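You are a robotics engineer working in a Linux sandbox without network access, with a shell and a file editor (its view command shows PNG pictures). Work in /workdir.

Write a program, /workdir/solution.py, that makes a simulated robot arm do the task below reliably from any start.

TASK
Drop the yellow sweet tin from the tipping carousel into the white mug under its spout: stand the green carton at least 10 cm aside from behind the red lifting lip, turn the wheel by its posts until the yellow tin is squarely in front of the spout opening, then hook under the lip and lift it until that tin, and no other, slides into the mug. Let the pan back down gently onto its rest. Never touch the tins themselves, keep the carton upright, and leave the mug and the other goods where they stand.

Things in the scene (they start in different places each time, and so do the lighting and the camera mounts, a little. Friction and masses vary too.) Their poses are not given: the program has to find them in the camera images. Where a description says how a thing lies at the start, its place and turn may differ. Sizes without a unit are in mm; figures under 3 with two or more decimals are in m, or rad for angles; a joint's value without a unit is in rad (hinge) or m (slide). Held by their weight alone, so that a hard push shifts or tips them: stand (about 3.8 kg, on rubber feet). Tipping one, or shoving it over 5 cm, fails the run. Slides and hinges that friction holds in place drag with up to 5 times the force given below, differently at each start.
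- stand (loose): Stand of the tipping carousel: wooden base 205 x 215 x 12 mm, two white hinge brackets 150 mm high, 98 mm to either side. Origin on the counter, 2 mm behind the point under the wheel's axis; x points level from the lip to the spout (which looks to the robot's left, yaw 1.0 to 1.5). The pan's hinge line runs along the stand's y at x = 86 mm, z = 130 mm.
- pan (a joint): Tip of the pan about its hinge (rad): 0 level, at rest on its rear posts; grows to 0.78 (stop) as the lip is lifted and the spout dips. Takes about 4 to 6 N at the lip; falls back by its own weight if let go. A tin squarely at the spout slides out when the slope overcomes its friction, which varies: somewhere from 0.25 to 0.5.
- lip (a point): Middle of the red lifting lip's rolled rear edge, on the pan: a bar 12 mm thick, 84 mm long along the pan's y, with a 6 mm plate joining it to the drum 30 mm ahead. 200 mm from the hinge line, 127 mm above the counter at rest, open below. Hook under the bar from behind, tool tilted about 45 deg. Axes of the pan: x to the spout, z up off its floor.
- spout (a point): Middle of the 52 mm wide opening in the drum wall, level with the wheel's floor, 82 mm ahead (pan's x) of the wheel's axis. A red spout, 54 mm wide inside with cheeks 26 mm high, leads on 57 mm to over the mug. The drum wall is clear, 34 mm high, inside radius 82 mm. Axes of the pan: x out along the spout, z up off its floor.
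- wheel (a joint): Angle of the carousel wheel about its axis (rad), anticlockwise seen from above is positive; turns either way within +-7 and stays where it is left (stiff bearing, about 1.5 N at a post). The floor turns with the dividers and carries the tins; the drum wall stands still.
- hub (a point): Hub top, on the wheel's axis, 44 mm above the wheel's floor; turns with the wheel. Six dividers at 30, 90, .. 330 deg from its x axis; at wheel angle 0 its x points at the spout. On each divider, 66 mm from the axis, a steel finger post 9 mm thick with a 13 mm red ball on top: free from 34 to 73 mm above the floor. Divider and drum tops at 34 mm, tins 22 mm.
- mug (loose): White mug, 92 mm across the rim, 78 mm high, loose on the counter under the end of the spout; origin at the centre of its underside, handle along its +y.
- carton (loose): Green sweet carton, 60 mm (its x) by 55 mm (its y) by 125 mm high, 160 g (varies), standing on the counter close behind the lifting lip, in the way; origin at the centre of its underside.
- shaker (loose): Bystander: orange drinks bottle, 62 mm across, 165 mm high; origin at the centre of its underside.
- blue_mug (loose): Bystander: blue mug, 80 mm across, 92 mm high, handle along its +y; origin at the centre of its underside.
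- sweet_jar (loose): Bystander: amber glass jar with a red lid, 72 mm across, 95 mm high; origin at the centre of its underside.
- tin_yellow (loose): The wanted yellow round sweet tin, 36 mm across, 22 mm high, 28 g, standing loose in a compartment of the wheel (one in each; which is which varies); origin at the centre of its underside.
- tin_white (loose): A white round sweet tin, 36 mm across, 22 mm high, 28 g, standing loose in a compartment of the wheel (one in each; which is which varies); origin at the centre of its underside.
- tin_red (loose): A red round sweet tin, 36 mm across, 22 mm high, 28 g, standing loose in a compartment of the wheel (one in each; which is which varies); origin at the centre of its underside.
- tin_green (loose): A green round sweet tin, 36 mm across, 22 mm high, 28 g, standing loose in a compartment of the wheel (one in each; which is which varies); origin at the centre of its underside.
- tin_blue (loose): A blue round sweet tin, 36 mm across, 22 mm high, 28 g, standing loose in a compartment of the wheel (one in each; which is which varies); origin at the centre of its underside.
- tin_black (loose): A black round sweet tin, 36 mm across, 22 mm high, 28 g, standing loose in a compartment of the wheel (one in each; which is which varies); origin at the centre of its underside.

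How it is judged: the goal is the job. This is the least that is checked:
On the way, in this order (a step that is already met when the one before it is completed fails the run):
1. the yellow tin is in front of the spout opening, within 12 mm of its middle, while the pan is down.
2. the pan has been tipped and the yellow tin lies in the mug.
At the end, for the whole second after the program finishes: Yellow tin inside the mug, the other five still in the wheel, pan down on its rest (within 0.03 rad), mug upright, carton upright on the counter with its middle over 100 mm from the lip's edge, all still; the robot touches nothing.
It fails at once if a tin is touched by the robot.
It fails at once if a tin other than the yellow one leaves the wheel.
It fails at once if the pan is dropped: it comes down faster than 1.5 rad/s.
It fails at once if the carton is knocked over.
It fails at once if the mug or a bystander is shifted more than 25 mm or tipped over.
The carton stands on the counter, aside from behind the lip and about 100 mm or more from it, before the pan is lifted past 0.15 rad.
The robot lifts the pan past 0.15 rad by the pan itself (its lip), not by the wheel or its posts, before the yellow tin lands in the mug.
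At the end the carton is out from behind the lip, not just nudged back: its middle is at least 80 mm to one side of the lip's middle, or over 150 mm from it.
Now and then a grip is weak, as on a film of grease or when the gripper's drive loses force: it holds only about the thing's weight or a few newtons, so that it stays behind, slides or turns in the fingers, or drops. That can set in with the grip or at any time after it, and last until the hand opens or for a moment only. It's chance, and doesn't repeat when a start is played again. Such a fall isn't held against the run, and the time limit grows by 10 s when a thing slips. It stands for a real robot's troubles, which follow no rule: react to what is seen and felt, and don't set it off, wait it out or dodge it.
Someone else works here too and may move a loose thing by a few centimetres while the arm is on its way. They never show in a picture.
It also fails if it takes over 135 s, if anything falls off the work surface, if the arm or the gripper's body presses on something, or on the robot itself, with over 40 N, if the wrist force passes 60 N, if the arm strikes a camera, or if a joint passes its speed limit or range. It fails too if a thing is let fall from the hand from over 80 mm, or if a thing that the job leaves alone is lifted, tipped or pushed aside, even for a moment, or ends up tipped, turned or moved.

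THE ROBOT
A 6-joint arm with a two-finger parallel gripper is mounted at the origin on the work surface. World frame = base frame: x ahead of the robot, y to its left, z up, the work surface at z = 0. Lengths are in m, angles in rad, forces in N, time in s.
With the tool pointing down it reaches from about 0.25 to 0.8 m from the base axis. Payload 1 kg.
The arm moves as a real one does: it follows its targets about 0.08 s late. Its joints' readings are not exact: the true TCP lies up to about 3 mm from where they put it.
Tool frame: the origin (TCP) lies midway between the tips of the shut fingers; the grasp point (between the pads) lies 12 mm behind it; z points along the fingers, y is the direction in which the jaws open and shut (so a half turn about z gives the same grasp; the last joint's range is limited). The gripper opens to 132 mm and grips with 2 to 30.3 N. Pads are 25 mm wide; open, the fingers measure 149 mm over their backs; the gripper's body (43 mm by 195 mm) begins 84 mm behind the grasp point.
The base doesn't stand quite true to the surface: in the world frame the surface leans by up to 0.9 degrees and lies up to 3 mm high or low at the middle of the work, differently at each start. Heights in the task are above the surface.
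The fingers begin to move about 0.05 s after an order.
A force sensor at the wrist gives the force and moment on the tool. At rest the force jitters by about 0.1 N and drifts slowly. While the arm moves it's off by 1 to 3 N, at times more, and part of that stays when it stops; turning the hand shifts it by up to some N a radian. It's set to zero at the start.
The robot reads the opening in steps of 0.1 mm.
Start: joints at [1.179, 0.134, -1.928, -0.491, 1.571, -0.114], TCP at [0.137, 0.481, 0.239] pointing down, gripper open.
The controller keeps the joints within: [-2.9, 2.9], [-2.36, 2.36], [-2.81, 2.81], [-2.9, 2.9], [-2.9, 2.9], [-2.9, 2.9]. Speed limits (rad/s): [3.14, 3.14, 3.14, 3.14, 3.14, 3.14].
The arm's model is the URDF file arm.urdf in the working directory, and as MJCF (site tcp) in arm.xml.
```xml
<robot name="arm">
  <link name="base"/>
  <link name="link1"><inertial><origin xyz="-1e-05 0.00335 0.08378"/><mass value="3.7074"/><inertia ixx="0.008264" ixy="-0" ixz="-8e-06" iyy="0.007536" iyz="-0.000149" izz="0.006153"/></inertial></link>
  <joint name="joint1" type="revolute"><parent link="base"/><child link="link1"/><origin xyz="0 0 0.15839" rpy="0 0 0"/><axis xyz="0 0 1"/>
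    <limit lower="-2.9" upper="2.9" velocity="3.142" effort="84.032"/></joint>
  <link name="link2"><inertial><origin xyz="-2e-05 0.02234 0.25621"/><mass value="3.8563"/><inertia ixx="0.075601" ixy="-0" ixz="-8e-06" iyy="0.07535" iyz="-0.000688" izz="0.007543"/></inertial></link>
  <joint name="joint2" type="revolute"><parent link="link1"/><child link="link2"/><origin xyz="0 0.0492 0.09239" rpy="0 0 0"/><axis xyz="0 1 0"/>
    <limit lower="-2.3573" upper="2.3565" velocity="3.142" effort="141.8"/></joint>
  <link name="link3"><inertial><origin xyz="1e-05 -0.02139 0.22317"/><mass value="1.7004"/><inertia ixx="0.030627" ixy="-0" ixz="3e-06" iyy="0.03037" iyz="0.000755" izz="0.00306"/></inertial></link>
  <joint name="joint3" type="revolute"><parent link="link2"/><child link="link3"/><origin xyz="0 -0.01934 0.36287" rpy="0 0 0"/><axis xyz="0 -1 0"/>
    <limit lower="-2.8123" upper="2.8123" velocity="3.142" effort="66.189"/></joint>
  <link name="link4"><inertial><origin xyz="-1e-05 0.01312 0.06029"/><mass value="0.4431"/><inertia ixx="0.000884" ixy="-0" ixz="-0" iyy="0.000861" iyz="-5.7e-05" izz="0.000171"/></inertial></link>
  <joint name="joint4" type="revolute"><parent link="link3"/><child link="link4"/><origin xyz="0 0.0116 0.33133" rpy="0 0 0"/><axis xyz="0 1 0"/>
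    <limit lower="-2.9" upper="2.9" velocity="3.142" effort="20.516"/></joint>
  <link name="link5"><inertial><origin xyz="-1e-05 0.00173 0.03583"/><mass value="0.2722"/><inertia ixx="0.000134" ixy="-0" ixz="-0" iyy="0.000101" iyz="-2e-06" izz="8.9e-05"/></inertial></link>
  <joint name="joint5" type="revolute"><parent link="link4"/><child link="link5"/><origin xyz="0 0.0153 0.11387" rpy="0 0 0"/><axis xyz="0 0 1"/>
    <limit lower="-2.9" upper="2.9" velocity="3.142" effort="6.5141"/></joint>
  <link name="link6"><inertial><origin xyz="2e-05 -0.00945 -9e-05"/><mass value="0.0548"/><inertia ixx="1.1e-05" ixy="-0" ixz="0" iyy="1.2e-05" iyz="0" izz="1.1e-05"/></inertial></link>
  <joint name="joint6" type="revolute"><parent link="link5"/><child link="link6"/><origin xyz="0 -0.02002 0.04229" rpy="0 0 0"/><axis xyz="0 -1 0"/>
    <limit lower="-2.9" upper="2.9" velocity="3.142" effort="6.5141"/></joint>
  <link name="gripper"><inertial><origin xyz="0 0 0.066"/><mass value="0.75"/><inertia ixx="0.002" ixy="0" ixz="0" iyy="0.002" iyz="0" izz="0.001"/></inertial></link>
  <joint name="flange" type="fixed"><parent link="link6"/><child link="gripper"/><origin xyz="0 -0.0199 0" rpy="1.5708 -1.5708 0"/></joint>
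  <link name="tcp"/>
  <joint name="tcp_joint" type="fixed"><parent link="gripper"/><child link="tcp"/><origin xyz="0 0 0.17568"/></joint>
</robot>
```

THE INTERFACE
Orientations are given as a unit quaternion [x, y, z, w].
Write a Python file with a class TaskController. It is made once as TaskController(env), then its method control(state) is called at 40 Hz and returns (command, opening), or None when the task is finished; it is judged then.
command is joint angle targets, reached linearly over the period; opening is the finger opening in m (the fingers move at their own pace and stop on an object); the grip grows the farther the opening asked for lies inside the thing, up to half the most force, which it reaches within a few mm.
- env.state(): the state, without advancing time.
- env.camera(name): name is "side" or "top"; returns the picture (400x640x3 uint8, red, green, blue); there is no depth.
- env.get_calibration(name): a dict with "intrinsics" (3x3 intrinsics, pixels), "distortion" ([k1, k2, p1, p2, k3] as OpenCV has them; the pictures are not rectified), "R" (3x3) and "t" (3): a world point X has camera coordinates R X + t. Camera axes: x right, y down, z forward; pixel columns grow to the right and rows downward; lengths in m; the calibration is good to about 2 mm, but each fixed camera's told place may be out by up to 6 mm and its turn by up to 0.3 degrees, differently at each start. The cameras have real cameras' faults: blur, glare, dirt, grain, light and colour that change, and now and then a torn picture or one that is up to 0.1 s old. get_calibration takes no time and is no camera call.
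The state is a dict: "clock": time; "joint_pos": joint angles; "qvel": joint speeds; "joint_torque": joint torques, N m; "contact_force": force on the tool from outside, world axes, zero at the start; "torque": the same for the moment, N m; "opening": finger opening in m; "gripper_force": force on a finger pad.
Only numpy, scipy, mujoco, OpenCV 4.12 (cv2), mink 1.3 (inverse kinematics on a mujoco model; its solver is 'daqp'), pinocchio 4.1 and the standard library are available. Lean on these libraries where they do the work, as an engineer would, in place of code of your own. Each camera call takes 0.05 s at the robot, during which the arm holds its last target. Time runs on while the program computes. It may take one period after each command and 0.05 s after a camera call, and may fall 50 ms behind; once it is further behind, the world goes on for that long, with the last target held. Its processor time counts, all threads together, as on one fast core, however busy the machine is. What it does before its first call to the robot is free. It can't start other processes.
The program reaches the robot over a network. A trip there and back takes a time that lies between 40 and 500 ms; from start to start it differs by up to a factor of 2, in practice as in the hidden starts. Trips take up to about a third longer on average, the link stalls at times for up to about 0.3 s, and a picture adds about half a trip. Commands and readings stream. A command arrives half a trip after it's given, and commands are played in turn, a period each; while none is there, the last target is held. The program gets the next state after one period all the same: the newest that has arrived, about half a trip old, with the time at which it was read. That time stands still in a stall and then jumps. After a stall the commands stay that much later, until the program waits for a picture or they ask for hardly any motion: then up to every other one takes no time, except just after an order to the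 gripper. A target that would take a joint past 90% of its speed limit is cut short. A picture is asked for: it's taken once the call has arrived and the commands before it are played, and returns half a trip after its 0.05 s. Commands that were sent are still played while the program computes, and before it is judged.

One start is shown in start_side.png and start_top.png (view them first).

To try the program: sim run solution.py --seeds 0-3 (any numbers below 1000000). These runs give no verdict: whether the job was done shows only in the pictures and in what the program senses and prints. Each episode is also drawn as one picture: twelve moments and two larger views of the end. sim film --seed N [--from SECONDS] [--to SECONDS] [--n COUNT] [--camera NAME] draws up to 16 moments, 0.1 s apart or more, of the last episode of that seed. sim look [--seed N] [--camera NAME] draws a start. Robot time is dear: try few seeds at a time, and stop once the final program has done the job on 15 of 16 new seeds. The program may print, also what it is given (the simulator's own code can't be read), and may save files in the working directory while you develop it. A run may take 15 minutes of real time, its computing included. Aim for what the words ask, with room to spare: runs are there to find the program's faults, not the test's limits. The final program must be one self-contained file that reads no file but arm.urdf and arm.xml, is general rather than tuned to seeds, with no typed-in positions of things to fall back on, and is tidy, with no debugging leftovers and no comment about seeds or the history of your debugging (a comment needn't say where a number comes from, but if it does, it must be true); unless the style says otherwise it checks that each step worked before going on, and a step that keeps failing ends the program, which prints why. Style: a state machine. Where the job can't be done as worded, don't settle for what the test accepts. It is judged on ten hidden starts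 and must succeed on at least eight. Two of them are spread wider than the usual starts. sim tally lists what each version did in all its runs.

View /workdir/start_side.png

View /workdir/start_top.png

```bash
cd /workdir; ls -la; cat arm.xml; sim --help; nproc; python -V
```

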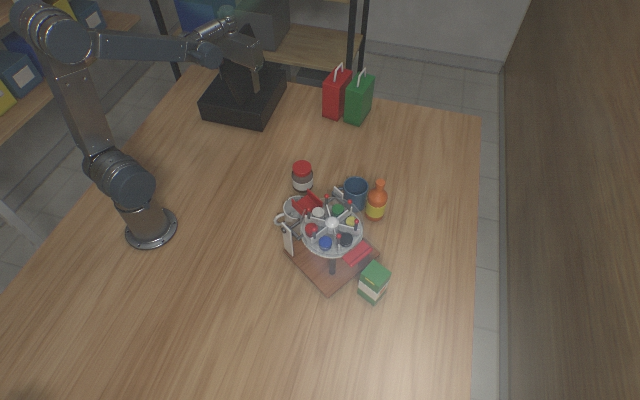

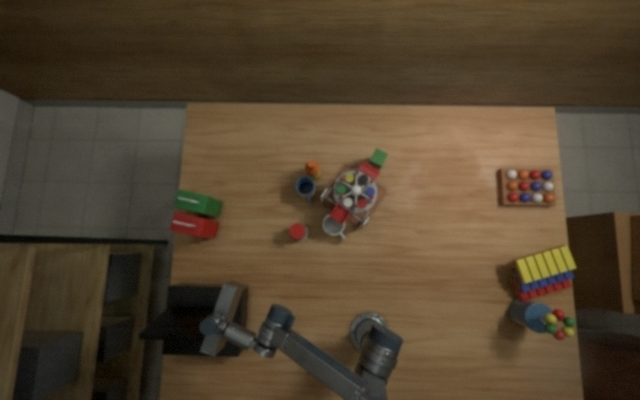

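```text
total 660
drwxr-xr-x  3 agent agent   4096 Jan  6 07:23 .
drwxr-xr-x 23 root  root    4096 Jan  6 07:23 ..
-rw-r--r--  1 agent agent   3039 Jan  1  1970 arm.urdf
-rw-r--r--  1 agent agent   2076 Jan  1  1970 arm.xml
drwxr-xr-x  2 agent agent   4096 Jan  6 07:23 pics
-rw-r--r--  1 agent agent 350094 Jan  1  1970 start_side.png
-rw-r--r--  1 agent agent 302841 Jan  1  1970 start_top.png
<mujoco model="arm">
  <compiler angle="radian" eulerseq="XYZ"/>
  <worldbody>
    <body name="link1" pos="0 0 0.15839" euler="0 0 0">
      <joint name="joint1" axis="0 0 1" range="-2.9 2.9" armature="2.34"/>
      <inertial pos="-1e-05 0.00335 0.08378" mass="3.7074" fullinertia="0.008264 0.007536 0.006153 -0 -8e-06 -0.000149"/>
      <body name="link2" pos="0 0.0492 0.09239" euler="0 0 0">
        <joint name="joint2" axis="0 1 0" range="-2.3573 2.3565" armature="3.98"/>
        <inertial pos="-2e-05 0.02234 0.25621" mass="3.8563" fullinertia="0.075601 0.07535 0.007543 -0 -8e-06 -0.000688"/>
        <body name="link3" pos="0 -0.01934 0.36287" euler="0 0 0">
          <joint name="joint3" axis="0 -1 0" range="-2.8123 2.8123" armature="1.46"/>
          <inertial pos="1e-05 -0.02139 0.22317" mass="1.7004" fullinertia="0.030627 0.03037 0.00306 -0 3e-06 0.000755"/>
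          <body name="link4" pos="0 0.0116 0.33133" euler="0 0 0">
            <joint name="joint4" axis="0 1 0" range="-2.9 2.9" armature="0.146"/>
            <inertial pos="-1e-05 0.01312 0.06029" mass="0.4431" fullinertia="0.000884 0.000861 0.000171 -0 -0 -5.7e-05"/>
            <body name="link5" pos="0 0.0153 0.11387" euler="0 0 0">
              <joint name="joint5" axis="0 0 1" range="-2.9 2.9" armature="0.0168"/>
              <inertial pos="-1e-05 0.00173 0.03583" mass="0.2722" fullinertia="0.000134 0.000101 8.9e-05 -0 -0 -2e-06"/>
              <body name="link6" pos="0 -0.02002 0.04229" euler="0 0 0">
                <joint name="joint6" axis="0 -1 0" range="-2.9 2.9" armature="0.0132"/>
                <inertial pos="2e-05 -0.00945 -9e-05" mass="0.0548" fullinertia="1.1e-05 1.2e-05 1.1e-05 -0 0 0"/>
                <body name="gripper" pos="0 -0.0199 0" euler="1.5708 -1.5708 0">
                  <inertial pos="0 0 0.066" mass="0.75" diaginertia="0.002 0.002 0.001"/>
                  <site name="tcp" pos="0 0 0.17568"/>
                </body>
              </body>
            </body>
          </body>
        </body>
      </body>
    </body>
  </worldbody>
</mujoco>usage: sim [-h] {run,look,film,tally} ...

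positional arguments:
  {run,look,film,tally}

options:
  -h, --help            show this help message and exit
4
Python 3.13.15
```

```bash
cd /workdir; for c in run look film tally; do sim $c --help; done; ls pics; 
cat > grab.py <<'E'
import numpy as np, pickle, os, time
class TaskController:
    def __init__(s, env):
        s.env=env; s.n=0
    def control(s, st):
        e=s.env
        d={'st':st,'cal':{c:e.get_calibration(c) for c in('side','top')},'side':[],'top':[]}
        for i in range(4):
            for c in('side','top'):
                d[c].append(e.camera(c))
            print(e.state()['clock'])
        os.makedirs('data',exist_ok=True)
        k=int(abs(d['cal']['side']['t'][0])*1e6)
        pickle.dump(d,open(f'data/g_{k}.pkl','wb'))
        print(k,st,d['cal'])
        return None
E
sim run grab.py --seeds 0-0
```

```text
usage: sim run [-h] [--seeds SEEDS] [--film] program

positional arguments:
  program

options:
  -h, --help     show this help message and exit
  --seeds SEEDS
  --film
usage: sim look [-h] [--seed SEED] [--camera CAMERA]

options:
  -h, --help       show this help message and exit
  --seed SEED
  --camera CAMERA
usage: sim film [-h] [--seed SEED] [--from START] [--to STOP] [--n N]
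                [--camera CAMERA]

options:
  -h, --help       show this help message and exit
  --seed SEED
  --from START
  --to STOP
  --n N
  --camera CAMERA
usage: sim tally [-h] [program]

positional arguments:
  program

options:
  -h, --help  show this help message and exit
seed 0: ran (5.84 s)
  peaks (forces smoothed over 0.04 s; joint_speed as a share of its limit): {'wrist_N': 0.03, 'joint_speed': 0.0}
  printed:
    0.975
    2.1167
    3.2917
    4.35
    554245 {'clock': 0.0, 'joint_pos': array([ 1.17919922,  0.13447542, -1.92833731, -0.49062972,  1.57080362,
           -0.11380476]), 'qvel': array([ 2.09756394e-04, -2.66688225e-04,  3.96907932e-03,  5.65276253e-04,
           -1.25339848e-04, -1.26206020e-05]), 'joint_torque': array([-8.29588664e-03, -1.70114135e+01,  1.26144352e+01, -1.94264806e+00,
           -9.53735833e-03,  5.24334101e-03]), 'contact_force': array([0., 0., 0.]), 'torque': array([-7.90844104e-05, -1.11274292e-03,  6.73109765e-04]), 'gripper_force': 0.0, 'opening': 0.131824} {'side': {'intrinsics': array([[385.01666667,   0.        , 322.54444444],
           [  0.        , 385.13333333, 201.27222222],
           [  0.        ,   0.        ,   1.        ]]), 'distortion': array([ 5.900e-03, -4.444e-02, -1.500e-04, -7.000e-05,  3.001e-02]), 'R': array([[ 0.97107141,  0.23868599,  0.00702316],
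           [ 0.18744787, -0.74373367, -0.64165686],
           [-0.14793114,  0.62441111, -0.76695968]]), 't': array([-0.5542454 ,  0.11370623,  1.19834226])}, 'top': {'intrinsics': array([[291.11111111,   0.        , 322.74444444],
           [  0.        , 291.11111111, 202.83333333],
           [  0.        ,   0.        ,   1.        ]]), 'distortion': array([0., 0., 0., 0., 0.]), 'R': array([[-0.00731218, -0.99995212, -0.00650369],
           [-0.98693762,  0.00826344, -0.16089083],
           [ 0.16093687,  0.00524227, -0.98695078]]), 't': array([0.17971035, 0.53803745, 1.18022339])}}
1 run
```

```bash
cd /workdir; for s in 1 2 3 4 5 6 7 8; do sim look --seed $s --camera side; sim look --seed $s --camera top; done; ls pics; python -c "
import cv2
for c in('side','top'):
    im=cv2.imread(f'start_{c}.png')
    x,y=(250,150) if c=='side' else (265,125)
    w=170 if c=='side' else 140
    cv2.imwrite(f'z_{c}.png',cv2.resize(im[y:y+w,x:x+w],(1020,1020),interpolation=cv2.INTER_CUBIC))
"
```

View /workdir/z_side.png

View /workdir/z_top.png

```text
picture: /workdir/pics/look_1.png
picture: /workdir/pics/look_2.png
picture: /workdir/pics/look_3.png
picture: /workdir/pics/look_4.png
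picture: /workdir/pics/look_5.png
picture: /workdir/pics/look_6.png
picture: /workdir/pics/look_7.png
picture: /workdir/pics/look_8.png
picture: /workdir/pics/look_9.png
picture: /workdir/pics/look_10.png
picture: /workdir/pics/look_11.png
picture: /workdir/pics/look_12.png
picture: /workdir/pics/look_13.png
picture: /workdir/pics/look_14.png
picture: /workdir/pics/look_15.png
picture: /workdir/pics/look_16.png
look_1.png
look_10.png
look_11.png
look_12.png
look_13.png
look_14.png
look_15.png
look_16.png
look_2.png
look_3.png
look_4.png
look_5.png
look_6.png
look_7.png
look_8.png
look_9.png
```

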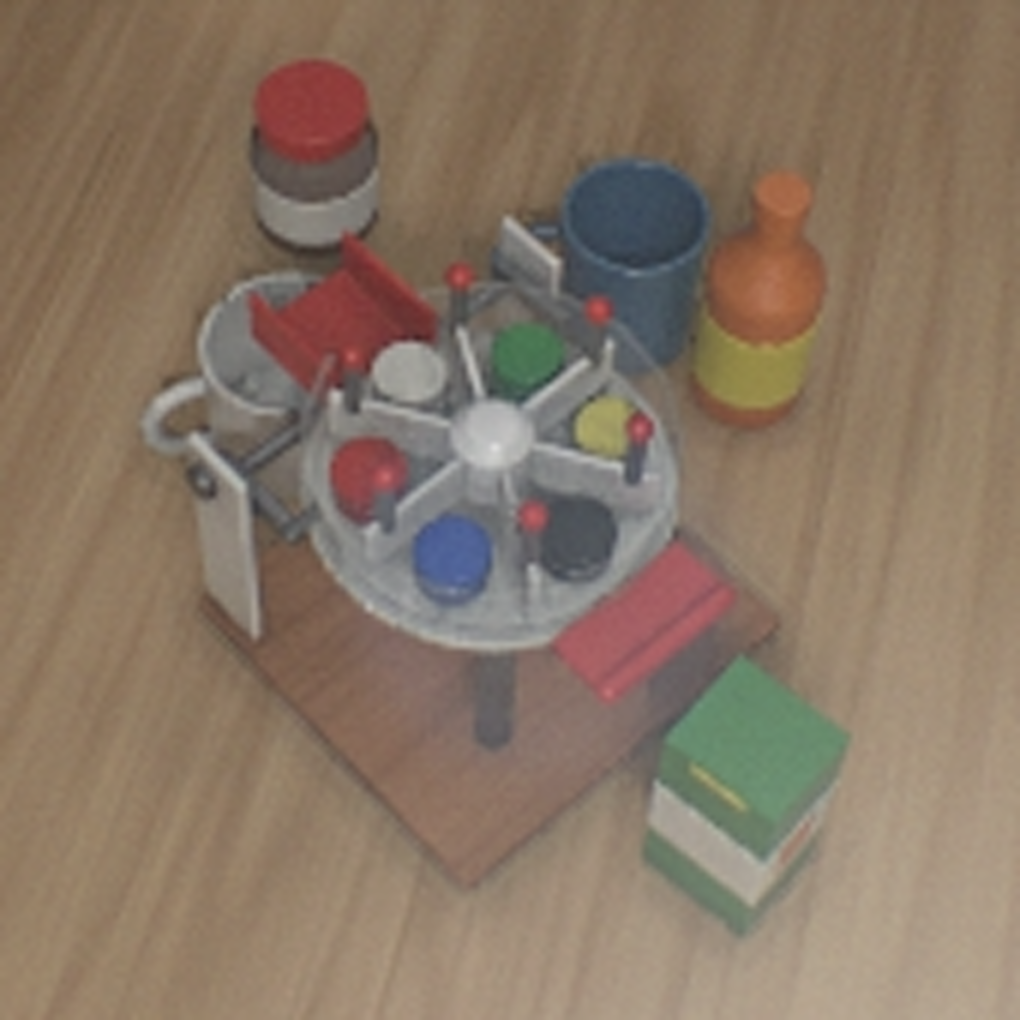

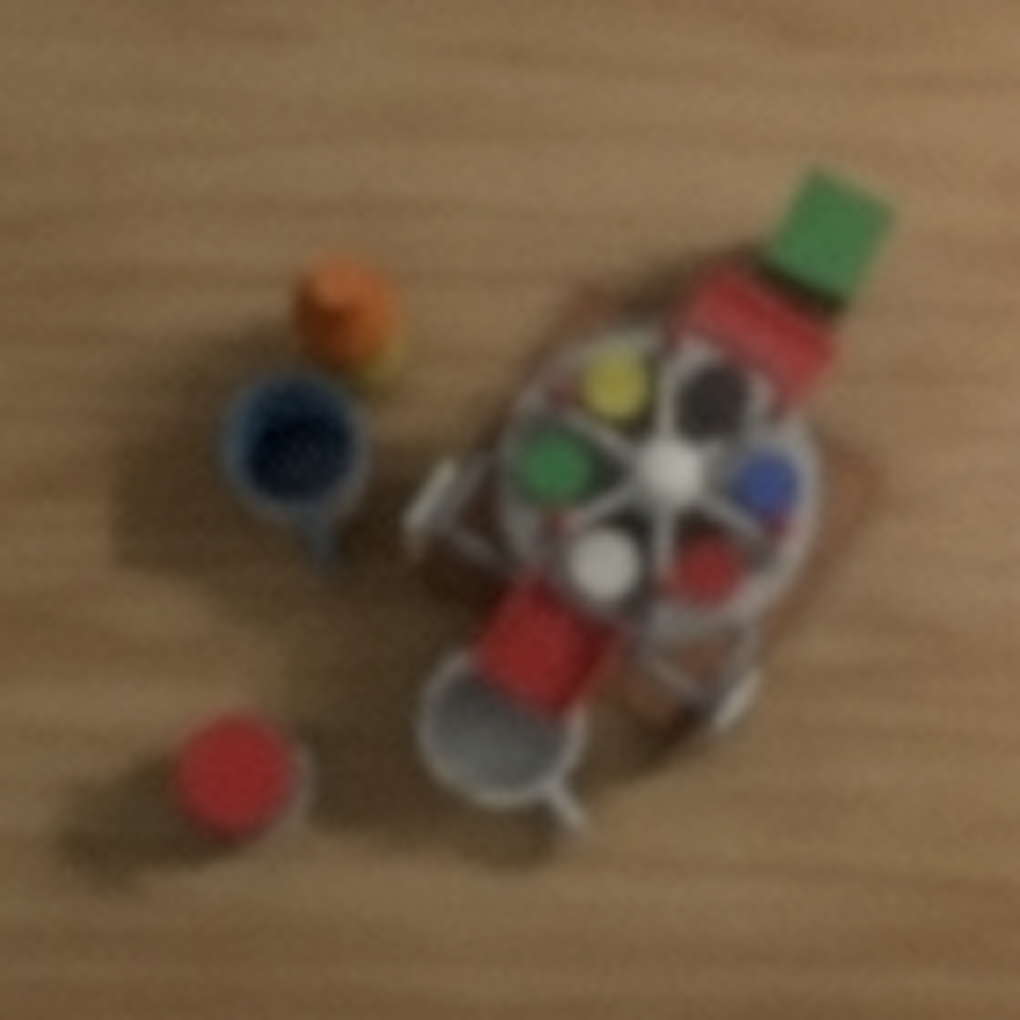

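```bash
cd /workdir; python -c "
import cv2,numpy as np
a=[cv2.imread(f'pics/look_{i}.png') for i in range(1,17)]
print(a[0].shape)
cv2.imwrite('m_side.png',np.vstack([np.hstack(a[0::2][i*2:i*2+2]) for i in range(4)]))
cv2.imwrite('m_top.png',np.vstack([np.hstack(a[1::2][i*2:i*2+2]) for i in range(4)]))
"
```

View /workdir/m_side.png

View /workdir/m_top.png

```text
(400, 640, 3)
```

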